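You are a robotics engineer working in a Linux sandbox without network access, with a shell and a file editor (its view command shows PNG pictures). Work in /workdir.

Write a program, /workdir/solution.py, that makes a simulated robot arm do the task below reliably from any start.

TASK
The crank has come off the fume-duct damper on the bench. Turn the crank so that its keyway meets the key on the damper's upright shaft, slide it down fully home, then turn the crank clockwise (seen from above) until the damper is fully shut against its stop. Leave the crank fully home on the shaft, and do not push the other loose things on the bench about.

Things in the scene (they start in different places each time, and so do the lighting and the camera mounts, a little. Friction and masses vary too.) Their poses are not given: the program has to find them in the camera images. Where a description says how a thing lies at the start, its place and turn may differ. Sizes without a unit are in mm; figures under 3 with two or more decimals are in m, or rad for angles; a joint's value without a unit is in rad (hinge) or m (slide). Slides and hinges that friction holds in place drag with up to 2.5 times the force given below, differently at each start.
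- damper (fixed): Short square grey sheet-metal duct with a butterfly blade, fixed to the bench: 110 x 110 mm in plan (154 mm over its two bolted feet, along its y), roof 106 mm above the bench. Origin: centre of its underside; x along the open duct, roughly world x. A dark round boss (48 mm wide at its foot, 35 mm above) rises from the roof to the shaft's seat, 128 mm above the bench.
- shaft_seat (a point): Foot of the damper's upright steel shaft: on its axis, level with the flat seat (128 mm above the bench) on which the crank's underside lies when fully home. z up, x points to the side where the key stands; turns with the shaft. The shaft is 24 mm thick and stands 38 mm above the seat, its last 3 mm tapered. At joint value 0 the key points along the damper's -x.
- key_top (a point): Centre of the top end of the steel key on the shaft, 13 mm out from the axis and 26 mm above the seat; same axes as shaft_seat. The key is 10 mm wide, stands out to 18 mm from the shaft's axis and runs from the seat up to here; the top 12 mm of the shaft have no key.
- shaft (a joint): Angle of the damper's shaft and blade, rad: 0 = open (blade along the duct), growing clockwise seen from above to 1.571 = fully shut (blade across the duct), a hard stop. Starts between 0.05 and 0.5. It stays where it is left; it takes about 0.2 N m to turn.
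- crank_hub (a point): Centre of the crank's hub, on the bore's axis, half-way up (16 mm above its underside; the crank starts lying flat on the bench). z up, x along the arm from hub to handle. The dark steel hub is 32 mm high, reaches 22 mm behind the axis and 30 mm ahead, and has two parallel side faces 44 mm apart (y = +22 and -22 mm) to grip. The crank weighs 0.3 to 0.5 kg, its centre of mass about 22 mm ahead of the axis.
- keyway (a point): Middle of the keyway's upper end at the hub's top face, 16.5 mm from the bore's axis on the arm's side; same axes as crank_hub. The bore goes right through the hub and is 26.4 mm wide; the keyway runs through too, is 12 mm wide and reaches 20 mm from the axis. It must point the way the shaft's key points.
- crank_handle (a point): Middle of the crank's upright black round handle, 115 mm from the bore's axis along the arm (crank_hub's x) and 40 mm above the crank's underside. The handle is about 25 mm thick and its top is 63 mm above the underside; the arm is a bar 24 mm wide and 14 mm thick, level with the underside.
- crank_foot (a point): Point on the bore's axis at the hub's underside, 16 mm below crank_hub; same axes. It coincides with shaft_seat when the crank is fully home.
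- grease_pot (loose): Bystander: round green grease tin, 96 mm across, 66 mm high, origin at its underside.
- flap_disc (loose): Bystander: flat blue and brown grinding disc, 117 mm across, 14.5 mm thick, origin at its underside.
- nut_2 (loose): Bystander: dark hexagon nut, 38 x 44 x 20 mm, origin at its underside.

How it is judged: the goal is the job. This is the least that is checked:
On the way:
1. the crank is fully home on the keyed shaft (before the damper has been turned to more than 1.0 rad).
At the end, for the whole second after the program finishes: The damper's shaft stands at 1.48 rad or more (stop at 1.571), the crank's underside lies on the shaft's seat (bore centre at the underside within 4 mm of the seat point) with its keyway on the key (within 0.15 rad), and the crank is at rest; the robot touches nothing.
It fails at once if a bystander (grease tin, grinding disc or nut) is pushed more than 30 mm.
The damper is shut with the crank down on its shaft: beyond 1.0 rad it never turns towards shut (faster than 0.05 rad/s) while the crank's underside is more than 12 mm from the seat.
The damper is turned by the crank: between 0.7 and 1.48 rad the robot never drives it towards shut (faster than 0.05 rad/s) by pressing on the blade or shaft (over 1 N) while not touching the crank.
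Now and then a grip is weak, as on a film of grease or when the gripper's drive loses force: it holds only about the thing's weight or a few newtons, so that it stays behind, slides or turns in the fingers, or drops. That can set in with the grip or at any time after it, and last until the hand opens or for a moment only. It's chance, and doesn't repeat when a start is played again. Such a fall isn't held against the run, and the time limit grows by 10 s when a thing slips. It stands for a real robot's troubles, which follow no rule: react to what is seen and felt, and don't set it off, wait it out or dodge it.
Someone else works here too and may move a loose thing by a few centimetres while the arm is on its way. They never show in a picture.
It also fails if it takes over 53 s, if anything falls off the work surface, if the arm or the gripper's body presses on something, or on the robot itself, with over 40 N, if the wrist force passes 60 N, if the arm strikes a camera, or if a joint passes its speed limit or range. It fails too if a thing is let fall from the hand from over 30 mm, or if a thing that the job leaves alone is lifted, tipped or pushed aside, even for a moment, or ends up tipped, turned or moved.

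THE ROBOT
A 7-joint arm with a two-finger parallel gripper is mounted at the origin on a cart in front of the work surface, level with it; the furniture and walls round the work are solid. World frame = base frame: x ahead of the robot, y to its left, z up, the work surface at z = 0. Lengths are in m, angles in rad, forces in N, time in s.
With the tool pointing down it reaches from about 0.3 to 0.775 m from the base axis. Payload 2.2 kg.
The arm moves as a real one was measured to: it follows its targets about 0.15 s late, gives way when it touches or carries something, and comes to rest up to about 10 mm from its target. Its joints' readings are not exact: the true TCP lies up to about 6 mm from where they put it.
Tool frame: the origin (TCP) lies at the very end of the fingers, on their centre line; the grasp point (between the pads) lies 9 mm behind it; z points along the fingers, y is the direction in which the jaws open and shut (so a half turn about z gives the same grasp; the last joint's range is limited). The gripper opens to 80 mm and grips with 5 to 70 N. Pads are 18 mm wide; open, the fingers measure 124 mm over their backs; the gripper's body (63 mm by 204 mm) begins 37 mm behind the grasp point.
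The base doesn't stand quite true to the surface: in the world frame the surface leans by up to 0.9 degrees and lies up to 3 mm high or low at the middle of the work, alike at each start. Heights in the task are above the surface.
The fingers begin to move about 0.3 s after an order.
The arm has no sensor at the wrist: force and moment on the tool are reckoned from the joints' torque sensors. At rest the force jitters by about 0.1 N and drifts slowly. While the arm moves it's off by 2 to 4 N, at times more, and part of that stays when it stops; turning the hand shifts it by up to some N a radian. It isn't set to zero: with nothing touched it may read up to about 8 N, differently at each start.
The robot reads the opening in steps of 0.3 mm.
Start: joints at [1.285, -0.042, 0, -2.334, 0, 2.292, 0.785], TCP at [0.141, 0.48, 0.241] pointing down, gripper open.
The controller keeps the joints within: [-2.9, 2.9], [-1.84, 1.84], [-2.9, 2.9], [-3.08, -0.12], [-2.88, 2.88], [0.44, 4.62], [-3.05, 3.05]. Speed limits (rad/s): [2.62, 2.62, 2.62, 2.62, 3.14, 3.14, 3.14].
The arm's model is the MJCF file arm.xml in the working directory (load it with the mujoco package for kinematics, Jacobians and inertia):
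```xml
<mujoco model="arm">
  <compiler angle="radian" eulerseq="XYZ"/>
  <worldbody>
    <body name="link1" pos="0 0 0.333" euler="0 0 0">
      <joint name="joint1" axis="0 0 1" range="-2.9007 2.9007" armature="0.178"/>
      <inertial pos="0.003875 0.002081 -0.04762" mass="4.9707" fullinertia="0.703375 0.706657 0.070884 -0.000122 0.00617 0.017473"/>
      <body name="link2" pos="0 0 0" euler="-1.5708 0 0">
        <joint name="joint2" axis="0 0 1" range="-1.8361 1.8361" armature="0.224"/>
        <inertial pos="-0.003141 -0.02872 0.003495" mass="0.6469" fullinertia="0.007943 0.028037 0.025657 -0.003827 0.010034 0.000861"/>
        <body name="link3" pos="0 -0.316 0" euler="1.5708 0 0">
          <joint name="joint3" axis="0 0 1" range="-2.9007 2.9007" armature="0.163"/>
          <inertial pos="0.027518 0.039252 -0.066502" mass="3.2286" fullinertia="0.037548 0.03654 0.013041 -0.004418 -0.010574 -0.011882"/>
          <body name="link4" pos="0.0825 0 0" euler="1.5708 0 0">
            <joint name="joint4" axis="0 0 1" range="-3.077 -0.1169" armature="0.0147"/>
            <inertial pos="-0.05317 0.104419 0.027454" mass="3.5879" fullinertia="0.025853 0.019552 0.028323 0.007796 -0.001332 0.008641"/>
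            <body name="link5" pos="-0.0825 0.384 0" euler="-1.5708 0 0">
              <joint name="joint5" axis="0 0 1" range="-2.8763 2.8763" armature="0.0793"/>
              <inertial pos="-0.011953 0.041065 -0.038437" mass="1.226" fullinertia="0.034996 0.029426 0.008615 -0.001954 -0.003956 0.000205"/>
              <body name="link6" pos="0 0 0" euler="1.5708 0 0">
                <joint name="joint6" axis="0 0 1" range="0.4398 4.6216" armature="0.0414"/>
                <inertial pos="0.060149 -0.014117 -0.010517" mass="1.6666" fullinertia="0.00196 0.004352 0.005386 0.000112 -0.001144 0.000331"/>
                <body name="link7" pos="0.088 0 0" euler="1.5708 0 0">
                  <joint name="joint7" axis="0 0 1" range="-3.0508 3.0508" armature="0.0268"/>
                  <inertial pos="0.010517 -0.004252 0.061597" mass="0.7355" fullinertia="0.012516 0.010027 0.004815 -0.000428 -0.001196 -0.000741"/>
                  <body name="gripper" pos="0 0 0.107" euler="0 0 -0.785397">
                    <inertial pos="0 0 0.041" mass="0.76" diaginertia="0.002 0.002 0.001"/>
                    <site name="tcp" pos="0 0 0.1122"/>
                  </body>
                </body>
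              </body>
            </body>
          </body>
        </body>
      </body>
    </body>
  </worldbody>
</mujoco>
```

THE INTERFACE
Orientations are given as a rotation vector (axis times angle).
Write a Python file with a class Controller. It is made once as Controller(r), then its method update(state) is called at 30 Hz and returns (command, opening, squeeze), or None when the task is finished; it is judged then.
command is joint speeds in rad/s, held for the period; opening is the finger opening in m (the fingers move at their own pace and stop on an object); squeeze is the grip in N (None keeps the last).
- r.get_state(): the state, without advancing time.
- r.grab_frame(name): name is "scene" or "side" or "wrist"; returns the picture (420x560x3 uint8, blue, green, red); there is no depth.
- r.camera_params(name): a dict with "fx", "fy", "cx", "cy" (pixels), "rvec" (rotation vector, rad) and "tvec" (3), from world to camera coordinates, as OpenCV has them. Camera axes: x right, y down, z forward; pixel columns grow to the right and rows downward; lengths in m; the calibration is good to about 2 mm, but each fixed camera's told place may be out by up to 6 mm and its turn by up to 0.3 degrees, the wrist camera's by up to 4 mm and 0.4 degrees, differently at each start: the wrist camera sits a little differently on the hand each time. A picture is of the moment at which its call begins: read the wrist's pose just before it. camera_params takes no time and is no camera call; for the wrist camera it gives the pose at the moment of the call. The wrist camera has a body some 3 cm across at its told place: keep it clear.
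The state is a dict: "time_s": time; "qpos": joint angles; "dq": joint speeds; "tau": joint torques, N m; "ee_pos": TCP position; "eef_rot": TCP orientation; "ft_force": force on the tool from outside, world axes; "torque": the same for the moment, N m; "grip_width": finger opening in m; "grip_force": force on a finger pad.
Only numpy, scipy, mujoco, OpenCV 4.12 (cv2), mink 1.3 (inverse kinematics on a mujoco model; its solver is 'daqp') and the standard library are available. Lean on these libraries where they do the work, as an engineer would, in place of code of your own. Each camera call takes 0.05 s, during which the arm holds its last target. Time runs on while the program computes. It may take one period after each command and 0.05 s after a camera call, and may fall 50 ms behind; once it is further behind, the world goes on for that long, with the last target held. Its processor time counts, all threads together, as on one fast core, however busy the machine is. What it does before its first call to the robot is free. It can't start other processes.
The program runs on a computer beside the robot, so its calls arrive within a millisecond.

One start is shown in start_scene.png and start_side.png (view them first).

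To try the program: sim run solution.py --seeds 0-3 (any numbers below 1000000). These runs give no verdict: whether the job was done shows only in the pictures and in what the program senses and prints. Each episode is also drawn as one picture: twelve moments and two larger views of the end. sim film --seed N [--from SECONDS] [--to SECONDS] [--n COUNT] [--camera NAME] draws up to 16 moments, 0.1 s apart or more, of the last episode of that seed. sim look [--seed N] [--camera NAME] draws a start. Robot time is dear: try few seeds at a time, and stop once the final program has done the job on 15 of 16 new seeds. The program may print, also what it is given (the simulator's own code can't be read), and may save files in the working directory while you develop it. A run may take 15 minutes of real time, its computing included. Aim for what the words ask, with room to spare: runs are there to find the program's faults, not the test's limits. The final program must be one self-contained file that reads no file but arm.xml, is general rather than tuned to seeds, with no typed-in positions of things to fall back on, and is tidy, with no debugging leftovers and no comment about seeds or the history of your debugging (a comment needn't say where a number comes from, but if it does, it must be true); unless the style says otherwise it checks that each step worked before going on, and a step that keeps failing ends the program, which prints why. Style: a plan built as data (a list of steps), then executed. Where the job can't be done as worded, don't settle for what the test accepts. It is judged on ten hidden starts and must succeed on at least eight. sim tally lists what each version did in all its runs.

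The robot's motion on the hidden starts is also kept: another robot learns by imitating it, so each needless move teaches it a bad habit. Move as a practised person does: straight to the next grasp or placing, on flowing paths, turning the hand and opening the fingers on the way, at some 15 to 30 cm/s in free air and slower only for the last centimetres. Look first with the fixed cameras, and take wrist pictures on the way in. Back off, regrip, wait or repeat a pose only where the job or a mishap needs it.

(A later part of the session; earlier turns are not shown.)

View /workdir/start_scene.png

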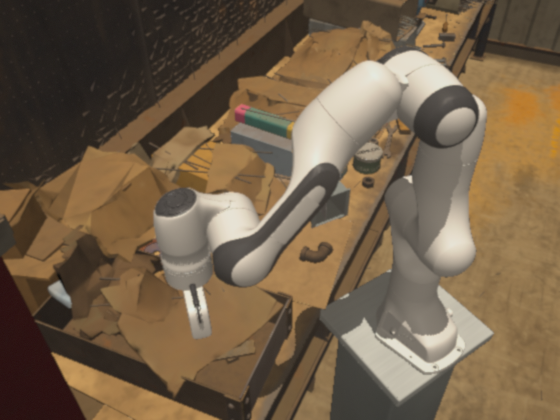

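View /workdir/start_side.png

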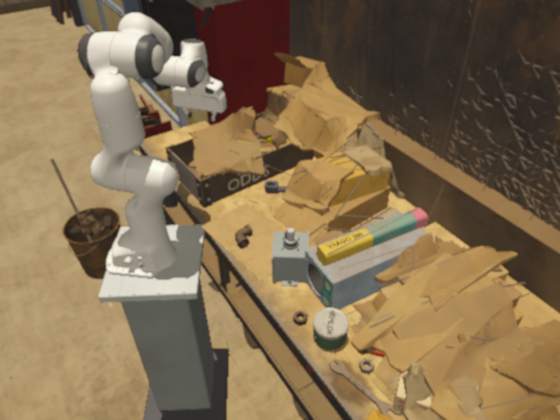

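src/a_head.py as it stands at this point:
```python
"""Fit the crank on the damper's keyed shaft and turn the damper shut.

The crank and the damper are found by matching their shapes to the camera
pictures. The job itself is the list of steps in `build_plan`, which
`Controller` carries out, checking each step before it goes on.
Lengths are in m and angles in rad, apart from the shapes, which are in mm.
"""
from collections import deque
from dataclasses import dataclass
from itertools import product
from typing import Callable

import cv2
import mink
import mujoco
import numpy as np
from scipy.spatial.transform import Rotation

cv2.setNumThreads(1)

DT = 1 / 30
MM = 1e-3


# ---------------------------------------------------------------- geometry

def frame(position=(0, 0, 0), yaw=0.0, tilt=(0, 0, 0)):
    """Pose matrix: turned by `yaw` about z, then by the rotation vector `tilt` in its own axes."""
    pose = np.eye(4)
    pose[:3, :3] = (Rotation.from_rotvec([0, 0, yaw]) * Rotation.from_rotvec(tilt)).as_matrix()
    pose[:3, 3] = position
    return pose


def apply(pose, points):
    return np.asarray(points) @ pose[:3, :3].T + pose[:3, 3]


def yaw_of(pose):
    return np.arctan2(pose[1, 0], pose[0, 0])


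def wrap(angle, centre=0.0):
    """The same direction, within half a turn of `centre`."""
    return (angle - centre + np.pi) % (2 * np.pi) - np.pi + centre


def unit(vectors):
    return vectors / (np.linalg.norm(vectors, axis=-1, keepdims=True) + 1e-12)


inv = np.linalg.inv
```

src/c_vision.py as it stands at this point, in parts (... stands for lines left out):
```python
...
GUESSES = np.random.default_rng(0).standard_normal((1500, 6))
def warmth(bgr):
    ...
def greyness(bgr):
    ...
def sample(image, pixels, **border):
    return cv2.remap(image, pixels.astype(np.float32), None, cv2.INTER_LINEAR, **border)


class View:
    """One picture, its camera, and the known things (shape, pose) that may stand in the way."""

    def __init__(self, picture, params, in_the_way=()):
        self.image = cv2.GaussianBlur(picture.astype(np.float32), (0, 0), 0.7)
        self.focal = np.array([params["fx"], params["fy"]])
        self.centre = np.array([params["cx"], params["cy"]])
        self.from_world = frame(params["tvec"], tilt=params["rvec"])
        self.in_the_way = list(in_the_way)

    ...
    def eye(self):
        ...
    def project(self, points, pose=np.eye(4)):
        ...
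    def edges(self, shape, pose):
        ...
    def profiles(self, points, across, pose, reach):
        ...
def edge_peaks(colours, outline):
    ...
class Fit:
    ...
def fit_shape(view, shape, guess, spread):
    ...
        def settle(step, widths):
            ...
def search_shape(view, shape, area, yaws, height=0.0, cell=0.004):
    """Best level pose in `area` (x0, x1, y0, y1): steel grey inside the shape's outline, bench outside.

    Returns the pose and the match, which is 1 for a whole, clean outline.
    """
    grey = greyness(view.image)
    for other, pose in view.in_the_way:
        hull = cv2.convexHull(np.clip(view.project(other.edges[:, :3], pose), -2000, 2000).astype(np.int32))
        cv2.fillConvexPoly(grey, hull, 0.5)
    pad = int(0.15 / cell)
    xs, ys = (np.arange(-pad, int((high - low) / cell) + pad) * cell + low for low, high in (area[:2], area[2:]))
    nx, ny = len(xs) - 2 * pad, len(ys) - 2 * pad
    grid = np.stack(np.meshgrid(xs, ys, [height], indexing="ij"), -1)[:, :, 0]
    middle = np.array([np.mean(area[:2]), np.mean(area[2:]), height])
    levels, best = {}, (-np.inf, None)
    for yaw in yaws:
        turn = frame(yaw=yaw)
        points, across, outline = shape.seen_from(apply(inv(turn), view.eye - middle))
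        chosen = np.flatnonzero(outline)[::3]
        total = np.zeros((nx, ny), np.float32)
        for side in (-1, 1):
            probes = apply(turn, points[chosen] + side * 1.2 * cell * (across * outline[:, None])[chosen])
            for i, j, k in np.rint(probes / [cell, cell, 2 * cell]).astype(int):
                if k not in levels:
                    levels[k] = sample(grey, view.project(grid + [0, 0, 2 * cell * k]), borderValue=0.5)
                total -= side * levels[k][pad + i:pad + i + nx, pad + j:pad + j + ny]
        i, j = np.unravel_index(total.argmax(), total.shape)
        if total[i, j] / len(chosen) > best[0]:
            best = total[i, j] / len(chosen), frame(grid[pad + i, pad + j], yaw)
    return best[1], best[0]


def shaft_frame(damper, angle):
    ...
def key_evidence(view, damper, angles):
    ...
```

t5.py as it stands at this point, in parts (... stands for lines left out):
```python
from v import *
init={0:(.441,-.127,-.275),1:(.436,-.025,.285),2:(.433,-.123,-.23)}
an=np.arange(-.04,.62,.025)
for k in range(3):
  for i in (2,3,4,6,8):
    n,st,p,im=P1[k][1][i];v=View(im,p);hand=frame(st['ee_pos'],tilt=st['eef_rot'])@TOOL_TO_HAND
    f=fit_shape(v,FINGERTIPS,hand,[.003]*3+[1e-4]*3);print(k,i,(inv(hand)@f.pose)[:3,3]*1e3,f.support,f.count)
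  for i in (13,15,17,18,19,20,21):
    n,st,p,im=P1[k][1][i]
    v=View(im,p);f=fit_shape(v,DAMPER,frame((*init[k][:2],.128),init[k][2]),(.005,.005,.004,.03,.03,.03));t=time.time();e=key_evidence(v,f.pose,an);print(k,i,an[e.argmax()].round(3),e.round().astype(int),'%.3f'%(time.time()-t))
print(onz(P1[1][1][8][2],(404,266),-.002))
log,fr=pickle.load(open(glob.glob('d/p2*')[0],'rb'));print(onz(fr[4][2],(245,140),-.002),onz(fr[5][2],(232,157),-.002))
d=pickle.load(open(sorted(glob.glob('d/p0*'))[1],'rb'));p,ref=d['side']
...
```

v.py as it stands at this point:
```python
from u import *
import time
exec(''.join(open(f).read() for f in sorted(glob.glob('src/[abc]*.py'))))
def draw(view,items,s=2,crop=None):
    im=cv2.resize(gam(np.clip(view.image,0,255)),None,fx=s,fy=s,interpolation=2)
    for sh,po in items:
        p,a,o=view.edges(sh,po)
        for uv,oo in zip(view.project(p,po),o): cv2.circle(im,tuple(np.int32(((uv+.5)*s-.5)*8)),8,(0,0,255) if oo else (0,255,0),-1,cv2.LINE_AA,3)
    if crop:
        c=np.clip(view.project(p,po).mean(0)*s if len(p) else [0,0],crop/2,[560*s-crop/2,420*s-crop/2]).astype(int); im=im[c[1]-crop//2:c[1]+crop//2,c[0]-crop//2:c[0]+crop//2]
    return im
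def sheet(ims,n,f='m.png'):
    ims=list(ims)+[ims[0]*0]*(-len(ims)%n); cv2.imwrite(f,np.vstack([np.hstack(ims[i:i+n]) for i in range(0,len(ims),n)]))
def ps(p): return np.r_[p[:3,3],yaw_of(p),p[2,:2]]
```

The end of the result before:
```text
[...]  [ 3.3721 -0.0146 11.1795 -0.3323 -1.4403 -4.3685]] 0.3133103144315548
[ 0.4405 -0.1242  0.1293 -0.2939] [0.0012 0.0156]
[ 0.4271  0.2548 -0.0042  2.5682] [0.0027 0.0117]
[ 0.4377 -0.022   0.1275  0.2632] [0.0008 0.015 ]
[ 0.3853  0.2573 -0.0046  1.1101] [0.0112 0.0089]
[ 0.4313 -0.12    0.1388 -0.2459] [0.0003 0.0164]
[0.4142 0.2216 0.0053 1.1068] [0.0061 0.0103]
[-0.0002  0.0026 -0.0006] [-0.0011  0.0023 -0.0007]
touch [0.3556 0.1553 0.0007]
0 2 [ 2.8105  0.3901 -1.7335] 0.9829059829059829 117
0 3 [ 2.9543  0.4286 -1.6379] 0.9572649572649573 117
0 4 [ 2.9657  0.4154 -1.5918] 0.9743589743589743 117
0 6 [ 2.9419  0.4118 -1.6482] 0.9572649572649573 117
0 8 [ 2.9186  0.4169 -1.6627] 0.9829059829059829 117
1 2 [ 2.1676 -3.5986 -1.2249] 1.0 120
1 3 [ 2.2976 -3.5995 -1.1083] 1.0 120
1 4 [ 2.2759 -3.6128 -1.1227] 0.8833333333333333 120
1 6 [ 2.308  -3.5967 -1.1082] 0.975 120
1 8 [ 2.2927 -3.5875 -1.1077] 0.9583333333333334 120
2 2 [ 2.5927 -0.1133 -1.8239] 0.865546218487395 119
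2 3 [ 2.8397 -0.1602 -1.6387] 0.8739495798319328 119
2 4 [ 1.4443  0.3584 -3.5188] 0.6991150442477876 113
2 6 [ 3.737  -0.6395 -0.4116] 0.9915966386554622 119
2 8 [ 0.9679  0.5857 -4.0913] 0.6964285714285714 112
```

```bash
cd /workdir; cat > t7.py <<'E'
from v import *
m=mujoco.MjModel.from_xml_path('arm.xml');d=mujoco.MjData(m)
def fk(q):
    d.qpos[:]=q;mujoco.mj_kinematics(m,d);T=np.eye(4);T[:3,:3]=d.site_xmat[0].reshape(3,3);T[:3,3]=d.site_xpos[0];return T@TOOL_TO_HAND
off=np.array([0,0,0,0,.024,0,.006]);sh={0:(2.95,.42,-1.6),1:(2.3,-3.6,-1.1)}
L=frame(yaw=.6)
def view(k,f):
    v=View(f[3],f[2]);q=f[1]['qpos'];v.from_world=inv(fk(q+off)@frame(np.array(sh[k])*1e-3)@inv(fk(q))@inv(v.from_world));return v
def o(v,z):
    n,s=np.meshgrid(np.arange(.18,-.18,-.0006),np.arange(.66,.36,-.0006));P=apply(L,np.stack([s,n,0*s],-1));P[...,2]=z if z else -.0027-.015*P[...,1]
    im=gam(np.clip(sample(v.image,v.project(P)),0,255));im[::100,::3]=255;im[::3,::100]=255;im[::100//3*3+1,0]=0
    for y in(.11,-.11): im[::2,int(round((.18-y)/.0006))]=(0,0,255)
    return im
fr2=pickle.load(open(glob.glob('d/p2*')[0],'rb'))[1];fr3=pickle.load(open('d/p3.pkl','rb'))[1]
a=[o(view(1,P1[1][1][6]),0),o(view(0,P1[0][1][8]),0),o(view(0,fr3[2]),0),o(view(1,P1[1][1][6]),.118),o(view(1,fr2[2]),.118),o(view(1,P1[1][1][6]),.096),o(view(0,fr3[2]),.096),o(view(0,fr3[0]),.096),o(view(0,fr3[3]),0)]
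sheet(a,3)
E
python t7.py
```

View /workdir/m.png

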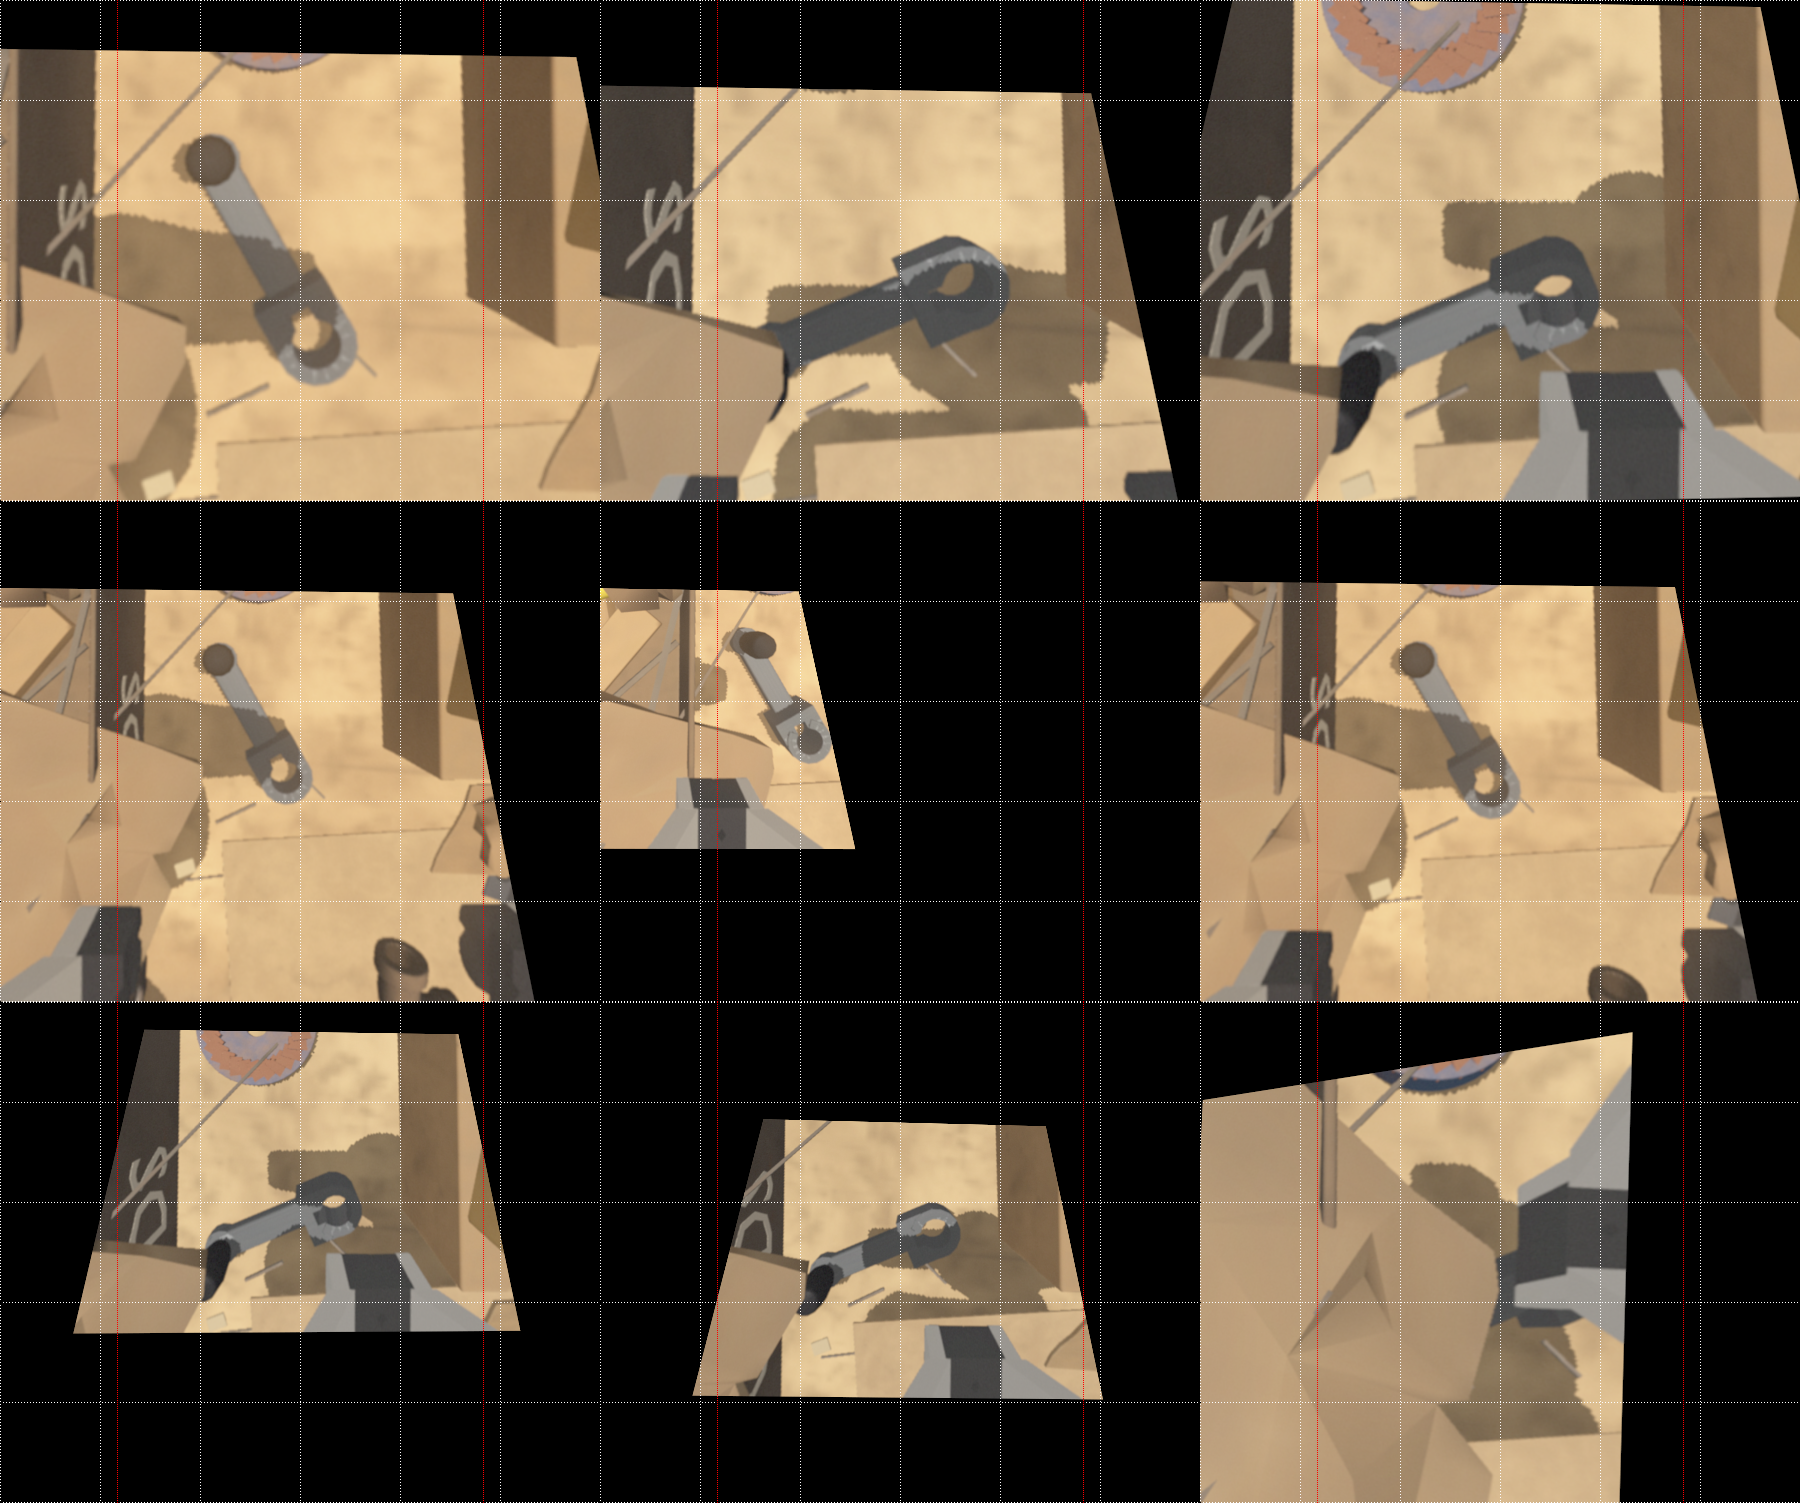

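```bash
cd /workdir; python - <<'E'
s=open('src/a_head.py').read()
s=s.replace('''inv = np.linalg.inv
''','''def coordinates(pose, near_yaw=0.0):
    """A pose as x, y, z, yaw and the lean of its z axis about world x and y."""
    lean = unit(np.cross([0, 0, 1], pose[:3, 2])) * np.arccos(np.clip(pose[2, 2], -1, 1))
    return np.array([*pose[:3, 3], wrap(yaw_of(frame(tilt=-lean) @ pose), near_yaw), *lean[:2]])


def pose_at(coords):
    return frame(coords[:3], tilt=(*coords[4:], 0)) @ frame(yaw=coords[3])


def placed(places, points):
    """Points carried to each of many level places (rows of x, y, z, yaw)."""
    cos, sin = np.cos(places[:, 3:4]), np.sin(places[:, 3:4])
    x, y, z = points.T
    return places[:, None, :3] + np.stack([cos * x - sin * y, sin * x + cos * y, z + 0 * cos], axis=2)


inv = np.linalg.inv
''')
open('src/a_head.py','w').write(s)
s=open('src/c_vision.py').read()
s=s.replace('''def __init__(self, picture, params, in_the_way=()):''','''def __init__(self, picture, params, in_the_way=(), pose=None):''')
s=s.replace('''frame(params["tvec"], tilt=params["rvec"])
''','''frame(params["tvec"], tilt=params["rvec"]) if pose is None else inv(pose)
''')
s=s.replace("[:3]]\n            tries","[:5]]\n            tries")
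s=s.replace('''    levels, best = {}, (-np.inf, None)
''','''    taken = gaps(grid[pad:-pad, pad:-pad], FURNITURE).min(-1) < 0.01
    levels, best = {}, (-np.inf, None)
''').replace("total = np.zeros((nx, ny), np.float32)","total = np.float32(-1000) * taken")
s=s.replace('''"""Best level pose in `area` (x0, x1, y0, y1): steel grey inside the shape's outline, bench outside.''','''"""Best level pose on the free bench in `area` (x0, x1, y0, y1): grey inside the outline, bench outside.''')
open('src/c_vision.py','w').write(s)
E
cat > src/bb_cell.py <<'E'
# ------------------------------------------------------- the fixed work cell

BENCH_LEAN = (-0.015, 0.001)            # about world x and y
BENCH_AXES = frame(yaw=0.6)             # x across the bench, y along it
LANE = (0.30, 0.56, 0.17, 0.42)         # x0, x1, y0, y1: the free strip between the scrap box and the carton
FRONT = (0.30, 0.52, -0.25, 0.15)       # the free bench in front of the robot


def block(axes, x0, x1, y0, y1, top):
    """An obstacle as a row: centre x, y, yaw, half length, half width, height of its top."""
    centre = apply(axes, [(x0 + x1) / 2, (y0 + y1) / 2, 0])
    return [*centre[:2], yaw_of(axes), (x1 - x0) / 2, (y1 - y0) / 2, top]


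FURNITURE = np.array([
    block(BENCH_AXES, 0.25, 1.0, 0.121, 0.60, 0.120),       # scrap box
    block(BENCH_AXES, 0.482, 1.0, -0.27, -0.096, 0.099),    # carton
    block(BENCH_AXES, 0.51, 1.0, -0.26, -0.098, 0.203),     # box on the carton
    block(BENCH_AXES, 0.36, 1.0, -0.54, -0.39, 0.145)])     # long boxes


def on_bench(x, y, yaw, height=0.0):
    """Pose of a thing that lies square to the bench, `height` above it."""
    return pose_at(np.array([x, y, -0.0027 + BENCH_LEAN[0] * y + height, yaw, *BENCH_LEAN]))


def levelled(pose):
    return pose_at(np.array([*coordinates(pose)[:4], *BENCH_LEAN]))


def gaps(points, blocks):
    """Distance in plan from each point to each block, negative inside."""
    x, y, yaw, half_x, half_y, _ = blocks.T
    dx, dy = points[..., :1] - x, points[..., 1:2] - y
    along = abs(np.cos(yaw) * dx + np.sin(yaw) * dy) - half_x
    across = abs(np.cos(yaw) * dy - np.sin(yaw) * dx) - half_y
    return np.hypot(np.maximum(along, 0), np.maximum(across, 0)) + np.minimum(np.maximum(along, across), 0)


def clearance(places, outline, blocks):
    """For each place: how far the outline stays from every block that reaches up to it."""
    points = placed(places, outline)
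    return np.where(blocks[:, 5] + 0.005 > points[..., 2:], gaps(points, blocks), 1.0).min((1, 2))


def safe_heights(places, outline, blocks, margins):
    """For each place: the least height at which the outline passes over every block within its margin."""
    near = gaps(placed(places, outline), blocks) < margins[:, None, None]
    return np.where(near, blocks[:, 5] + 0.015 - outline[:, 2:], -1.0).max((1, 2))


# Lower outlines of the gripper's body with the wrist camera, and of the crank.
HAND_OUTLINE = np.vstack([
    path((32, 0, 46), (24, 103, 46), (-24, 103, 46), (-32, 0, 46), (-24, -103, 46), (24, -103, 46), (32, 0, 46),
         step=12),
    [[x * MM, y * MM, 46 * MM, 0, 0, 0] for x, y in product((-24, 24), (-103, 103))],
    arc(69, 23, 72, 22, step=15)])[:, :3]
FINGERS_OUTLINE = path((10, 56, 0), (-10, 56, 0), (-10, -56, 0), (10, -56, 0), (10, 56, 0), step=20)[:, :3]
CRANK_OUTLINE = np.vstack([arc(2, 0, 0, 25, step=20), arc(115, 0, 0, 15, step=15),
                           *(path((22, 22 * s, 0), (110, 12 * s, 0), step=20) for s in (-1, 1))])[:, :3]


E
cat > src/d_arm.py <<'E'
# --------------------------------------------------------------------- arm

JOINT_OFFSETS = np.array([0, 0, 0, 0, 0.024, 0, 0.006])     # true angle minus reading, from hand-eye calibration
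JOINT_SPEEDS = np.array([2.0, 2.0, 2.0, 2.0, 2.4, 2.4, 2.6])
LAGS = (0.10, 0.165, 0.23)              # the arm is at about the mean of its targets this long ago
SCALE = np.array([1, 1, 1, 0.14, 0.14, 0.14])               # m per unit of each coordinate
LEVEL = np.array([1, 1, 0, 1, 1, 1])
CRUISE, BRAKING, ACCELERATION = 0.29, 0.7, 1.3
TRIM_GAIN = 4.0
TRIM_LIMITS = np.array([0.012, 0.012, 0.014, 0.06, 0.06, 0.06])
YAW_RANGE = 2.97                        # either side of mid_yaw
OPEN, SQUEEZE = 0.08, 70.0


def mid_yaw(position):
    """The hand's yaw over this position when the last joint is in the middle of its range."""
    return np.arctan2(position[..., 1], position[..., 0]) + np.pi / 4


def level_distance(a, b):
    """Distance between coordinates, counting turns but not height."""
    return np.linalg.norm((a - b) * SCALE * LEVEL, axis=-1)


def arrival_speed(distance):
    """Speed from which the hand brakes smoothly to rest over this distance."""
    tail = BRAKING / 10
    return np.sqrt(2 * BRAKING * distance + tail ** 2) - tail


class Arm:
    """Makes the hand follow `target` (see `coordinates`), trimming out sag and joint friction."""

    def __init__(self):
        model = mujoco.MjModel.from_xml_path("arm.xml")
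        self.measured, self.commanded = mink.Configuration(model), mink.Configuration(model)
        self.reach = mink.FrameTask("tcp", "site", position_cost=1.0, orientation_cost=0.5)
        self.elbow_up = mink.PostureTask(model, cost=[0, 0, 0.02, 0, 0, 0, 0])
        self.elbow_up.set_target(np.zeros(7))
        self.limits = [mink.ConfigurationLimit(model, min_distance_from_limits=0.04),
                       mink.VelocityLimit(model, {f"joint{i + 1}": v for i, v in enumerate(JOINT_SPEEDS)})]
        self.velocity, self.trim = np.zeros(6), np.zeros(6)
        self.trimming = True
        self.opening, self.squeeze = OPEN, SQUEEZE
        self.target = None
        self.targets, self.track = deque(maxlen=20), deque(maxlen=30)

    def hand_at(self, joints):
        self.measured.update(joints + JOINT_OFFSETS)
        return self.measured.get_transform_frame_to_world("tcp", "site").as_matrix() @ TOOL_TO_HAND

    def sense(self, state):
        self.time, self.width = state["time_s"], state["grip_width"]
        self.hand = self.hand_at(state["qpos"])
        if self.target is None:
            self.commanded.update(self.measured.q)
            self.target = coordinates(self.hand, mid_yaw(self.hand[:3, 3]))
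            self.targets.append([self.time, *self.target])
        self.actual = coordinates(self.hand, self.target[3])
        self.track.append([self.time, *self.actual])
        self.shortfall = self.recall(self.targets, LAGS).mean(0) - self.actual

    def recall(self, record, ages):
        times, *columns = np.transpose(record)
        return np.transpose([np.interp(self.time - np.asarray(ages), times, column) for column in columns])

    def moved_in(self, seconds):
        return self.actual - self.recall(self.track, seconds)

    def steer(self, goal, sink=CRUISE, free_run=np.inf):
        """One period towards `goal`, sinking no faster than `sink` and able to stop within `free_run`."""
        gap = (goal - self.target) * SCALE
        wanted = unit(gap * LEVEL) * min(CRUISE, arrival_speed(min(np.linalg.norm(gap * LEVEL), free_run)))
        wanted[2] = np.clip(np.sign(gap[2]) * arrival_speed(abs(gap[2])), -sink, CRUISE)
        wanted /= max(1, np.linalg.norm(wanted[:3]) / CRUISE)
        change = wanted - self.velocity
        self.velocity += change / max(1, np.linalg.norm(change) / (ACCELERATION * DT))
        self.target = self.target + self.velocity * DT / SCALE

    def limit_press(self, depth):
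        """The arm is a spring of about 1.4 N per mm: keep its target no more than `depth` below the hand."""
        self.target[2] = max(self.target[2], self.actual[2] - depth)

    def relax(self):
        """Stop, and stop pushing on whatever is touched."""
        self.target, self.velocity = self.actual.copy(), np.zeros(6)

    def command(self, now):
        self.targets.append([now + DT, *self.target])
        self.trim = np.clip(self.trim + self.trimming * TRIM_GAIN * DT * self.shortfall, -TRIM_LIMITS, TRIM_LIMITS)
        self.reach.set_target(mink.SE3.from_matrix(pose_at(self.target + self.trim) @ TOOL_TO_HAND))
        speeds = mink.solve_ik(self.commanded, [self.reach, self.elbow_up], DT, "daqp", damping=1e-6,
                               limits=self.limits)
        self.commanded.integrate_inplace(speeds, DT)
        return speeds, self.opening, self.squeeze


# ------------------------------------------------------------------- grips

@dataclass(frozen=True)
class Grip:
    """A way to hold the hub from above."""
    name: str
    turn: float             # the hand's yaw on the crank
    width: float
    height: float           # of the fingertips above the crank's underside
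    stations: tuple         # where along the crank the hand may be centred, best first
    slack: float            # how far off centre the open jaws may come down
    cost: float
    peek: tuple             # the key shows best from this far off the shaft, in the hand's x and y


GRIPS = [
    Grip("by its sides, facing the handle", 0.0, 0.044, 0.015, (0.019, 0.011), 0.012, 0.0, (0.0, -0.05)),
    Grip("by its sides, facing the bore", np.pi, 0.044, 0.015, (0.019, 0.011), 0.012, 0.0, (-0.03, 0.03)),
    Grip("by its ends", -np.pi / 2, 0.052, 0.019, (0.004,), 0.007, 0.3, (-0.01, 0.045))]


@dataclass
class Grasp:
    grip: Grip
    station: float
    offset: float           # along the jaws; closing them draws the crank across
    skew: float
    room: float = 0.0       # between the hand and the nearest obstacle

    def hand_on_crank(self, offset=1.0, skew=1.0):
        return (frame((self.station, 0, self.grip.height), self.grip.turn + skew * self.skew)
                @ frame((0, offset * self.offset, 0)))


GRASPS = [Grasp(grip, station, side * grip.slack, skew) for grip in GRIPS
          for station, side, skew in product(grip.stations, (0, -0.5, 0.5, -1, 1), np.linspace(-0.36, 0.36, 7))]
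GRASP_PLACES = np.array([coordinates(grasp.hand_on_crank())[:4] for grasp in GRASPS])
GRASP_COSTS = np.array([g.grip.cost + 5 * abs(g.skew) + 25 * abs(g.offset) + 25 * (g.grip.stations[0] - g.station)
                        for g in GRASPS])


def choose_grasp(crank, damper, blocks, hand_yaw):
    """The plainest grasp that keeps the hand off the blocks and lets the wrist do the whole job with little turning."""
    places = np.c_[apply(crank, GRASP_PLACES[:, :3]), GRASP_PLACES[:, 3] + yaw_of(crank)]
    places[:, 3] = wrap(places[:, 3], mid_yaw(places))
    room = clearance(places, np.vstack([HAND_OUTLINE, FINGERS_OUTLINE]), blocks)
    middle = mid_yaw(damper[:3, 3])
    half_shut = wrap(yaw_of(shaft_frame(damper, 0.9)) + GRASP_PLACES[:, 3], middle)
    overreach = np.maximum(abs(places[:, 3] - mid_yaw(places)), abs(half_shut - middle) + 0.8) - YAW_RANGE
    turning = abs(places[:, 3] - hand_yaw) + abs(half_shut + 0.6 - places[:, 3])
    cost = (GRASP_COSTS + 0.25 * turning + 50 * np.maximum(0.014 - room, 0) + 600 * np.maximum(0.006 - room, 0)
            + 100 * np.maximum(overreach, 0))
    best = cost.argmin()
    return replace(GRASPS[best], room=room[best]), places[best, 3]


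E
sed -i 's/^from dataclasses import dataclass/from dataclasses import dataclass, replace/' src/a_head.py
cat > src/e_job.py <<'E'
# ----------------------------------------------------------------- the job

KEY_ANGLES = np.arange(KEY_STARTS[0] - 0.09, KEY_STARTS[1] + 0.1, 0.03)
CRANK_YAWS = np.arange(24) * np.pi / 12
LOOK_HEIGHT = 0.21
HOVER = SHAFT_TOP + 0.007


class Mishap(Exception):
    """A step did not work; the message says why."""


def require(condition, reason):
    if not condition:
        raise Mishap(reason)


class Job:
    """What is known of the scene, and the actions and checks. Actions yield once per control period."""

    def __init__(self, robot, arm):
        self.robot, self.arm = robot, arm
        self.mount_fix, self.mount_support = np.eye(4), 0.0
        self.last_picture = -np.inf
        self.damper, self.damper_seen = None, False
        self.key_votes = np.zeros(len(KEY_ANGLES))
        self.crank, self.crank_known = None, False      # where it lies when it is not held
        self.grasp, self.grasp_yaw, self.planned_for = None, None, None
        self.held, self.first_held = None, None         # the crank in the hand's frame

    # Seeing

    def fixed_view(self, name):
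        return View(self.robot.grab_frame(name), self.robot.camera_params(name))

    def picture_due(self, interval):
        return self.arm.time - self.last_picture >= interval

    def wrist_view(self):
        """A wrist picture, and the hand's pose in it. The open fingertips show how the camera sits on the hand."""
        state, params = self.robot.get_state(), self.robot.camera_params("wrist")
        picture = self.robot.grab_frame("wrist")
        self.last_picture = state["time_s"]
        told_hand = frame(state["ee_pos"], tilt=state["eef_rot"]) @ TOOL_TO_HAND
        told_mount = inv(frame(params["tvec"], tilt=params["rvec"]) @ told_hand)
        if self.mount_support < 0.93 and state["grip_width"] > OPEN - MM:
            tips = fit_shape(View(picture, params, pose=self.mount_fix @ told_mount), FINGERTIPS, np.eye(4),
                             [0.003] * 3 + [0.004] * 3)
            if tips.support > max(self.mount_support, 0.6):
                self.mount_fix, self.mount_support = inv(tips.pose) @ self.mount_fix, tips.support
        hand = self.arm.hand_at(state["qpos"])
        fingers = [(FINGER, hand @ frame(yaw=yaw) @ frame((0, state["grip_width"] / 2, 0))) for yaw in (0, np.pi)]
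        return View(picture, params, fingers, hand @ self.mount_fix @ told_mount), hand

    def spot_crank(self, view, area, cell):
        """Search the bench for the crank; returns the fit and how well the outline matched."""
        view.in_the_way.append((DAMPER, self.damper))
        rough, match = search_shape(view, CRANK, area, CRANK_YAWS, cell=cell)
        guess = on_bench(*rough[:2, 3], yaw_of(rough))
        return fit_shape(view, CRANK, guess, [0.005, 0.005, 0.002, 0.01, 0.01, 0.1]), match

    def watch_crank(self):
        """Follow the loose crank with the wrist camera, and search again if it is not where it was."""
        view, _ = self.wrist_view()
        fit = fit_shape(view, CRANK, levelled(self.crank), [0.004, 0.004, 0.002, 0.01, 0.01, 0.04])
        if fit.count < 80 and self.crank_known:
            return
        if fit.support < 0.62 and self.near_shaft(self.crank):
            seat = self.damper @ frame(yaw=yaw_of(inv(self.damper) @ self.crank))
            fit = max((fit_shape(view, CRANK, seat @ frame((0, 0, height), turn), [0.002, 0.002, 0.003, 0.03, 0.03, 0.1])
                       for height, turn in product((0, KEY_TOP), (-0.2, 0, 0.2))), key=lambda f: f.support)
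        if fit.support < 0.62:
            x, y, _ = apply(self.crank, [0.03, 0, 0])
            span = 0.08 if self.crank_known else 0.15
            fit, match = self.spot_crank(view, (x - span, x + span, y - span, y + span), 0.005)
            if match < 0.45 or fit.support < 0.55:
                return
        if fit.count >= 80:
            self.crank, self.crank_known, self.crank_seen_at = fit.pose, True, self.arm.time

    def measure_hold(self, view, hand, guesses):
        """Find the crank in the fingers."""
        for spread in ([0.0015] * 3 + [0.02] * 3, [0.004] * 3 + [0.1] * 3):
            fit = max((fit_shape(view, CRANK, hand @ guess, spread) for guess in guesses), key=lambda f: f.support)
            if fit.support > 0.55:
                self.held = inv(hand) @ fit.pose
                return True
        return False

    def watch_hold(self):
        """A wrist picture with the crank in the hand: how it is held, and the damper if that is in sight."""
        view, hand = self.wrist_view()
        require(self.measure_hold(view, hand, [self.held]), "the crank is not to be seen in the fingers")
        if np.linalg.norm((hand - self.damper)[:2, 3]) > 0.17 or self.over_seat()[2] < SHAFT_TOP:
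            return
        view.in_the_way.append((CRANK, hand @ self.held))
        spread = [0.002, 0.002, 0.002, 0.02] if self.damper_seen else [0.007, 0.01, 0.003, 0.04]
        fit = fit_shape(view, DAMPER, levelled(self.damper), np.insert(spread, 3, [0.005, 0.005]))
        if fit.support > 0.68 and fit.count > 130:
            self.damper, self.damper_seen = fit.pose, True
            self.key_votes += key_evidence(view, self.damper, KEY_ANGLES)

    @property
    def key_angle(self):
        """The shaft's angle at the start: the centre of the votes' peak, or mid-range if the key has not shown."""
        votes = np.convolve(np.pad(self.key_votes, 1, "edge"), [0.3, 0.4, 0.3], "valid")
        if np.ptp(votes) < 2:
            return np.mean(KEY_STARTS)
        peak = np.maximum(votes - votes.max() + 0.3 * np.ptp(votes), 0) * (abs(KEY_ANGLES - KEY_ANGLES[votes.argmax()]) < 0.1)
        return np.clip(np.average(KEY_ANGLES, weights=peak), *KEY_STARTS)

    # Reckoning

    def over_seat(self, crank=None):
        """The crank's foot in the damper's frame; by default that of the crank in the hand."""
        return (inv(self.damper) @ (self.arm.hand @ self.held if crank is None else crank))[:3, 3]

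    def crank_angle(self, crank=None):
        """The shaft angle at which the key points the way this crank does."""
        return wrap(np.pi - yaw_of(inv(self.damper) @ (self.arm.hand @ self.held if crank is None else crank)))

    def near_shaft(self, crank):
        offset = self.over_seat(crank)
        return np.hypot(*offset[:2]) < 0.05 and offset[2] > -0.02

    def on_shaft(self, crank=None):
        offset = self.over_seat(crank)
        return np.hypot(*offset[:2]) < 0.005 and -0.01 < offset[2] < SHAFT_TOP - 0.006

    def blocks(self, with_damper=True):
        if not with_damper:
            return FURNITURE
        seat = self.damper[2, 3]
        return np.vstack([FURNITURE, block(self.damper, -0.055, 0.055, -0.064, 0.064, seat - 0.02),
                          block(self.damper, -0.024, 0.024, -0.024, 0.024, seat + SHAFT_TOP - 0.01)])

    def hand_for(self, angle, height):
        """The hand's coordinates that hold the crank `height` above the seat, turned to a shaft angle."""
        hand = shaft_frame(self.damper, angle) @ frame((0, 0, height)) @ inv(self.held)
        half_shut = wrap(yaw_of(shaft_frame(self.damper, 0.9) @ inv(self.held)), mid_yaw(self.damper[:3, 3]))
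        return coordinates(hand, half_shut)

    # Moving

    def fly(self, goal, blocks, funnel, room=0.02, sink=CRUISE):
        """One period of the way to `goal`: straight in plan, over the blocks, and down into a funnel.

        `funnel` is pairs of distance from the goal and height to keep above it.
        """
        arm = self.arm
        outline = [HAND_OUTLINE, FINGERS_OUTLINE] + ([] if self.held is None else [apply(self.held, CRANK_OUTLINE)])
        distance = level_distance(goal, arm.target)
        shares = np.linspace(0, 1, 2 + min(int(distance / 0.008), 30))
        left = distance * (1 - shares)
        floors = np.maximum(
            safe_heights(arm.target + shares[:, None] * (goal - arm.target), np.vstack(outline), blocks,
                         np.minimum(room - 0.003 + left / 2, 0.02)),
            goal[2] + np.interp(left, *np.transpose(funnel)))
        too_low = np.flatnonzero(floors - np.clip(left, 0.005, 0.02) > arm.target[2])
        free_run = distance * shares[max(too_low[0] - 1, 0)] if len(too_low) else np.inf
        arm.steer(np.array([*goal[:2], floors.max(), *goal[3:]]), sink, free_run)
        require(arm.shortfall[2] > -0.012 or arm.velocity[2] > 0, "the hand came down on something")

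    def wait(self, done, seconds, reason):
        deadline = self.arm.time + seconds
        while not done():
            require(self.arm.time < deadline, reason)
            self.arm.steer(self.arm.target)
            yield

    def periods(self, seconds, reason):
        """Counts control periods, and gives up after so many seconds."""
        start = self.arm.time
        while True:
            require(self.arm.time < start + seconds, reason)
            yield self.arm.time - start

    def require_hold(self):
        require(self.arm.width > self.grasp.grip.width - 0.006, "the crank slipped out of the fingers")

    # Actions

    def survey(self):
        view = self.fixed_view("side")
        rough, _ = search_shape(view, DAMPER, FRONT, np.linspace(-0.45, 0.45, 7), SEAT_HEIGHT, 0.005)
        fit = fit_shape(view, DAMPER, on_bench(*rough[:2, 3], yaw_of(rough), SEAT_HEIGHT),
                        [0.005, 0.005, 0.001, 0.003, 0.003, 0.08])
        require(fit.support > 0.6, "the damper is not to be seen")
        self.damper = fit.pose
        fit, match = self.spot_crank(view, LANE, 0.006)
        self.crank, self.crank_known = fit.pose, match > 0.42 and fit.support > 0.58
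        self.crank_seen_at = -np.inf
        yield

    def reach(self):
        """Bring the open hand down around the hub, following the crank with the wrist camera."""
        arm = self.arm
        arm.trimming, self.planned_for = True, None
        looking_since = None
        for _ in self.periods(12, "the hand could not get to the crank"):
            if self.picture_due(0.27) and np.linalg.norm((arm.hand - self.crank)[:2, 3]) < 0.24:
                self.watch_crank()
            blocks = self.blocks(with_damper=not self.on_shaft(self.crank))
            in_sight = self.last_picture - self.crank_seen_at < 0.4
            if self.crank_known:
                goal = self.grasp_goal(blocks)
                rise = 0.0 if in_sight and arm.width > OPEN - 0.006 else 0.03
                if self.crank_seen_at < 0:
                    rise = LOOK_HEIGHT - 0.06
                self.fly(goal, blocks, [(0.003, rise), (0.02, max(rise, 0.06)), (0.25, 0.22)], self.grasp.room,
                         sink=0.04 + 2.2 * max(arm.target[2] - goal[2], 0))
                if not rise and abs(arm.actual[2] - goal[2]) < 0.006 and level_distance(arm.actual, goal) < 0.005:
                    self.goal = goal
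                    return
            else:
                x, y, z = apply(self.crank, [0.03, 0, 0])
                goal = np.array([x, y, max(LOOK_HEIGHT, z + 0.1), arm.target[3], 0, 0])
                self.fly(goal, blocks, [(0, 0)])
            if in_sight or level_distance(arm.target, goal) > 0.01:
                looking_since = arm.time
            require(arm.time - (looking_since or arm.time) < 1.0, "the crank is not to be seen")
            yield

    def grasp_goal(self, blocks):
        """The hand's coordinates for the grasp, which is chosen anew when the crank turns out to lie elsewhere."""
        crank = levelled(self.crank)
        place = coordinates(crank, 0 if self.planned_for is None else self.planned_for[3])
        if self.planned_for is None or level_distance(place, self.planned_for) > 0.003:
            self.grasp, self.grasp_yaw = choose_grasp(crank, self.damper, blocks, self.arm.target[3])
            self.planned_for = place
        require(self.grasp.room > 0.001 or self.crank_seen_at < 0, "there is no room for the hand beside the crank")
        return coordinates(crank @ self.grasp.hand_on_crank(), self.grasp_yaw)

    def grip(self):
        arm = self.arm
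        arm.opening, arm.squeeze = 0.0, SQUEEZE
        widths = deque(maxlen=4)
        for _ in self.periods(2.5, "the fingers did not close"):
            arm.steer(self.goal, sink=0.05)
            arm.trimming = arm.width > self.grasp.grip.width + 0.022
            widths.append(arm.width)
            if arm.width < OPEN - 0.01 and np.ptp(widths) < 0.0007:
                break
            yield
        self.require_hold()
        view, hand = self.wrist_view()
        guesses = [inv(self.grasp.hand_on_crank(0, skew)) for skew in ((0, 0.5, 1) if self.grasp.skew else (0,))]
        require(self.measure_hold(view, hand, guesses), "the hub is not between the fingers")
        self.first_held = self.held

    def carry(self):
        """Lift the crank out, swing it past the key for a look, and bring its bore just over the shaft."""
        arm = self.arm
        if self.on_shaft():
            return
        arm.trimming, peeking, lifted = True, True, arm.target[2] + 0.03
        for _ in self.periods(9, "the crank could not be brought over the shaft"):
            self.require_hold()
            goal = self.hand_for(self.key_angle, HOVER)
            distance = level_distance(arm.target, goal)
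            if self.picture_due(0.2 if distance < 0.13 else 0.35):
                self.watch_hold()
                self.require_seated_grip()
            if arm.target[2] < lifted:
                arm.steer(arm.target + [0, 0, 0.2, 0, 0, 0])
            elif peeking:
                peek = goal + [*apply(frame(yaw=goal[3]), (*self.grasp.grip.peek, 0.04)), 0, 0, 0]
                self.fly(peek, self.blocks(), [(0, 0)])
                peeking = not (self.damper_seen and level_distance(arm.target, peek) < 0.02)
            else:
                lifted = -np.inf
                self.fly(goal, FURNITURE, [(0.002, 0), (0.05, 0.04)], sink=0.05 + 2.5 * max(arm.target[2] - goal[2], 0))
                miss = self.over_seat()
                if np.hypot(*miss[:2]) < 0.0015 and miss[2] < HOVER + 0.006 and distance < 0.003:
                    return
            yield

    def require_seated_grip(self):
        pads = apply(inv(self.held), [0, 0, 0])
        require(pads[2] < HUB_HEIGHT - 0.006 and self.held[2, 2] > np.cos(0.3), "the crank has slid in the fingers")

    def slide_home(self):
        """Lower the crank gently; where it stops short, feel for the bore or the key."""
        arm = self.arm
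        angle = self.crank_angle() if self.on_shaft() else self.key_angle
        shift = np.zeros(6)
        for _ in range(5):
            yield from self.lower(lambda: self.hand_for(angle, -0.012) + shift)
            self.watch_hold()
            height = self.over_seat()[2]
            if height < 0.003:
                return
            yield from self.feel(on_key=height < SHAFT_TOP - 0.006)
            angle = self.crank_angle()
            shift[:2] = (arm.actual - self.hand_for(angle, height))[:2]
        raise Mishap("the crank sticks on the shaft")

    def lower(self, goal):
        arm = self.arm
        pressing = 0
        for _ in self.periods(4, "the crank met nothing on its way down"):
            self.require_hold()
            arm.trimming = LEVEL * (self.over_seat()[2] > SHAFT_TOP)
            arm.steer(goal(), sink=0.045)
            arm.limit_press(0.01)
            pressing = pressing + 1 if arm.actual[2] - arm.target[2] > 0.006 else 0
            if pressing > 5 and arm.moved_in(0.13)[2] > -0.0005:
                return
            yield

    def feel(self, on_key):
        """Press lightly and twist to and fro (on the key) or circle (on the shaft's end) until the crank sinks."""
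        arm = self.arm
        arm.trimming = False
        centre, start, angle = arm.target.copy(), arm.actual[2], self.crank_angle()
        about = self.hand_for(angle, 0)
        reason = "the keyway does not find the key" if on_key else "the bore does not find the shaft"
        way = 1 if angle < np.mean(KEY_STARTS) else -1
        for t in self.periods(6 if on_key else 3, reason):
            self.require_hold()
            if on_key:
                twist = way * np.interp(t, [0, 0.5, 1.5, 3.2, 6], [0, 0.16, -0.18, 0.5, -0.5])
                arm.target = centre + self.hand_for(angle + twist, 0) - about
            else:
                arm.target = centre + min(0.002 + 0.003 * t, 0.009) * np.array([np.cos(7 * t), np.sin(7 * t), 0, 0, 0, 0])
            arm.target[2] = arm.actual[2] - 0.005
            if arm.actual[2] < start - (0.0015 if on_key else 0.003):
                return
            yield

    def turn(self):
        """Turn the crank clockwise about the shaft, keeping it down, until the stop is felt."""
        arm = self.arm
        arm.trimming = False
        angle, speed = self.crank_angle(), 0.0
        shift = (arm.actual - self.hand_for(angle, 0)) * [1, 1, 1, 0, 0, 0] - [0, 0, 0.003, 0, 0, 0]
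        for _ in self.periods(6, "the damper does not turn"):
            self.require_hold()
            speed = min(speed + 5 * DT, np.clip(3.5 * (SHUT + 0.06 - angle), 0.25, 1.3))
            angle += speed * DT
            arm.target = self.hand_for(angle, 0) + shift
            if arm.shortfall[3] < -0.04 and arm.moved_in(0.1)[3] > -0.012 and speed > 0.2 and angle > SHUT - 0.1:
                break
            require(angle < SHUT + 0.4 and arm.shortfall[3] > -0.15, "the crank turned in the fingers or stuck")
            yield
        arm.relax()
        yield

    def release(self):
        arm = self.arm
        if self.held is not None:
            self.crank, self.held = arm.hand @ self.held, None
        arm.relax()
        arm.opening = OPEN
        yield from self.wait(lambda: arm.width > self.grasp.grip.width + 0.014, 2, "the fingers did not open")

    def withdraw(self):
        arm = self.arm
        yield from self.release()
        arm.trimming = True
        goal = arm.target + [0, 0, 0.06, 0, 0, 0]
        for _ in self.periods(3, "the hand could not be lifted"):
            arm.steer(goal)
            if arm.actual[2] > goal[2] - 0.004:
                return
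            yield

    def recover(self):
        """Put the crank down if it is still in the hand, let go, and be ready to find it again."""
        arm = self.arm
        in_hand = self.held is not None and arm.width > 0.015
        if in_hand and not self.on_shaft():
            yield from self.put_back()
        elif self.held is not None and not in_hand and arm.actual[2] < self.goal[2] + 0.05:
            self.held = None
        if self.grasp is not None:
            yield from self.release()
        self.crank_known, self.crank_seen_at = False, -np.inf

    def put_back(self):
        arm = self.arm
        arm.trimming = True
        for _ in self.periods(8, "the crank could not be put down"):
            near = arm.target[2] - self.goal[2]
            self.fly(self.goal - [0, 0, 0.01, 0, 0, 0], self.blocks(), [(0.003, 0), (0.02, 0.06)], self.grasp.room, 0.04 + 2 * max(near - 0.03, 0))
            arm.trimming = LEVEL if near < 0.06 else True
            if arm.width < 0.015 or near < 0.06 and arm.shortfall[2] < -0.004:
                return
            yield

    # Checks

    def check_grip(self):
        require(abs(self.arm.width - self.grasp.grip.width) < 0.01, "the fingers are not on the hub")
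        self.require_seated_grip()

    def check_home(self):
        offset = self.over_seat()
        require(self.on_shaft() and offset[2] < 0.003, "the crank is not down on its seat")

    def check_shut(self):
        self.watch_hold()
        self.check_home()
        require(self.crank_angle() > SHUT - 0.01, "the damper is not shut")

    def check_done(self):
        self.crank_seen_at = -np.inf
        self.watch_crank()
        require(self.crank_seen_at > 0, "the crank is not to be seen on the shaft")
        require(self.on_shaft(self.crank) and self.over_seat(self.crank)[2] < 0.004, "the crank is off its seat")
        require(self.crank_angle(self.crank) > SHUT - 0.04, "the damper is not shut")


# ---------------------------------------------------------------- the plan

@dataclass
class Step:
    name: str
    action: Callable
    check: Callable = None      # for what the action has not already made sure of
    go_back_to: str = "reach for the crank"
    tries: int = 3


def build_plan(job):
    return [
        Step("look over the bench", job.survey, go_back_to="look over the bench"),
        Step("reach for the crank", job.reach),
        Step("grip the hub", job.grip, job.check_grip),
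        Step("carry the crank to the shaft", job.carry, tries=4),
        Step("slide the crank home", job.slide_home, job.check_home),
        Step("turn the damper shut", job.turn, job.check_shut),
        Step("let go and withdraw", job.withdraw, job.check_done),
    ]


class Controller:
    def __init__(self, robot):
        self.robot, self.arm = robot, Arm()
        self.job = Job(robot, self.arm)
        self.progress = self.execute(build_plan(self.job))

    def execute(self, plan):
        names = [step.name for step in plan]
        index, failures = 0, dict.fromkeys(names, 0)
        while index < len(plan):
            step = plan[index]
            try:
                yield from step.action()
                if step.check:
                    step.check()
                print(f"{self.arm.time:5.1f} s  done: {step.name}")
                index += 1
            except Mishap as mishap:
                print(f"{self.arm.time:5.1f} s  could not {step.name}: {mishap}")
                failures[step.name] += 1
                require(failures[step.name] < step.tries, f"could not {step.name} in {step.tries} tries: {mishap}")
                yield from self.job.recover()
                index = names.index(step.go_back_to)

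    def update(self, state):
        self.arm.sense(state)
        try:
            next(self.progress)
        except StopIteration:
            return None
        except Mishap as mishap:
            print(f"Giving up: {mishap}")
            return None
        return self.arm.command(self.robot.get_state()["time_s"])
E
cat > devtail.py <<'E'


import pickle as _pk, time as _time, traceback as _tb
_Base=Controller
_fits=[]
_fit=fit_shape
def fit_shape(view,shape,guess,spread):
    f=_fit(view,shape,guess,spread)
    nm=[k for k in('CRANK','DAMPER','FINGERTIPS') if globals()[k] is shape][0]
    _fits.append(dict(n=len(_Rec.frames)-1,shape=nm,guess=guess,spread=spread,pose=f.pose,support=f.support,count=f.count,cam=view.from_world,way=[([k for k in('CRANK','DAMPER','FINGER') if globals()[k] is s][0],p) for s,p in view.in_the_way]))
    return f
class _Rec:
    frames=[]
    def __init__(s,r): s.r=r
    def get_state(s): return s.r.get_state()
    def camera_params(s,n): return s.r.camera_params(n)
    def grab_frame(s,n):
        st,p=s.r.get_state(),s.r.camera_params(n); im=s.r.grab_frame(n); s.frames.append((n,st,p,im)); return im
class Controller(_Base):
    def __init__(s,r):
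        _Rec.frames.clear();_fits.clear();super().__init__(_Rec(r)); s.log=[]; s.file=f'd/r_{_time.time():.3f}.pkl'; s.g=None; s.k=0
    def update(s,st):
        t=_time.process_time()
        try: o=super().update(st)
        except Exception: print(_tb.format_exc()); o=None
        a,j=s.arm,s.job
        g=s.progress;names=[]
        while g is not None and hasattr(g,'gi_yieldfrom'): names.append(g.__name__); g=g.gi_yieldfrom
        if j.grasp is not s.g: s.g=j.grasp; print('   %.1f'%a.time,j.grasp.grip.name,'st %.3f off %.3f skew %.2f room %.4f'%(j.grasp.station,j.grasp.offset,j.grasp.skew,j.grasp.room),coordinates(j.crank)[:4].round(3))
        s.log.append(dict(st=st,target=a.target.copy(),actual=a.actual,short=a.shortfall,trim=a.trim,ph=names[-1],held=j.held,damper=j.damper,crank=j.crank,votes=j.key_votes.copy(),key=j.key_angle,cpu=_time.process_time()-t,cmd=o))
        if o is None or (len(s.log)%300==0 and st['time_s']>20): _pk.dump((s.log,_Rec.frames,_fits),open(s.file,'wb'))
        if o is None: print(s.file)
        return o
E
cat > mk.sh <<'E'
cat src/*.py > solution.py; cat solution.py devtail.py > dev.py
E
export LC_ALL=C; ls src; sed -i '1i export LC_ALL=C' mk.sh; sh mk.sh; sed -i "s/glob.glob('src\/\[abc\]\*.py')/glob.glob('src\/*.py')/" v.py; python -c "import solution" && sim run dev.py --seeds 0
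```

```text
a_head.py
b_shapes.py
bb_cell.py
c_vision.py
d_arm.py
e_job.py
seed 0: ran (34.53 s, 0.28 s of it while the program computed)
  peaks (forces smoothed over 0.04 s; joint_speed as a share of its limit): {'wrist_N': 13.43, 'joint_speed': 0.47}
  printed:
      0.2 s  done: look over the bench
       0.2 by its sides, facing the handle st 0.019 off 0.000 skew 0.00 room 0.0395 [ 0.409  0.254 -0.006  2.384]
       1.4 by its sides, facing the handle st 0.019 off 0.000 skew 0.00 room 0.0451 [ 0.427  0.255 -0.006  2.568]
      3.0 s  done: reach for the crank
      3.8 s  done: grip the hub
      7.3 s  could not carry the crank to the shaft: the crank is not to be seen in the fingers
       11.2 by its sides, facing the handle st 0.019 off 0.000 skew 0.00 room 0.0444 [ 0.43   0.259 -0.006  2.565]
     11.3 s  done: reach for the crank
     12.1 s  done: grip the hub
     15.6 s  could not carry the crank to the shaft: the crank is not to be seen in the fingers
       19.4 by its sides, facing the handle st 0.019 off 0.000 skew 0.00 room 0.0417 [ 0.436  0.26  -0.007  2.548]
     20.5 s  done: reach for the crank
     21.3 s  done: grip the hub
     24.8 s  could not carry the crank to the shaft: the crank is not to be seen in the fingers
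       27.7 by its sides, facing the handle st 0.019 off 0.000 skew 0.00 room 0.0347 [ 0.448  0.273 -0.003  2.632]
       27.9 by its sides, facing the handle st 0.019 off 0.000 skew 0.00 room 0.0344 [ 0.449  0.277 -0.006  2.66 ]
     28.6 s  done: reach for the crank
     29.4 s  done: grip the hub
     33.1 s  could not carry the crank to the shaft: the crank is not to be seen in the fingers
    Giving up: could not carry the crank to the shaft in 4 tries: the crank is not to be seen in the fingers
    d/r_1799224205.578.pkl
seed 0 drawn, picture: /workdir/pics/film_8_0.png
1 run
```

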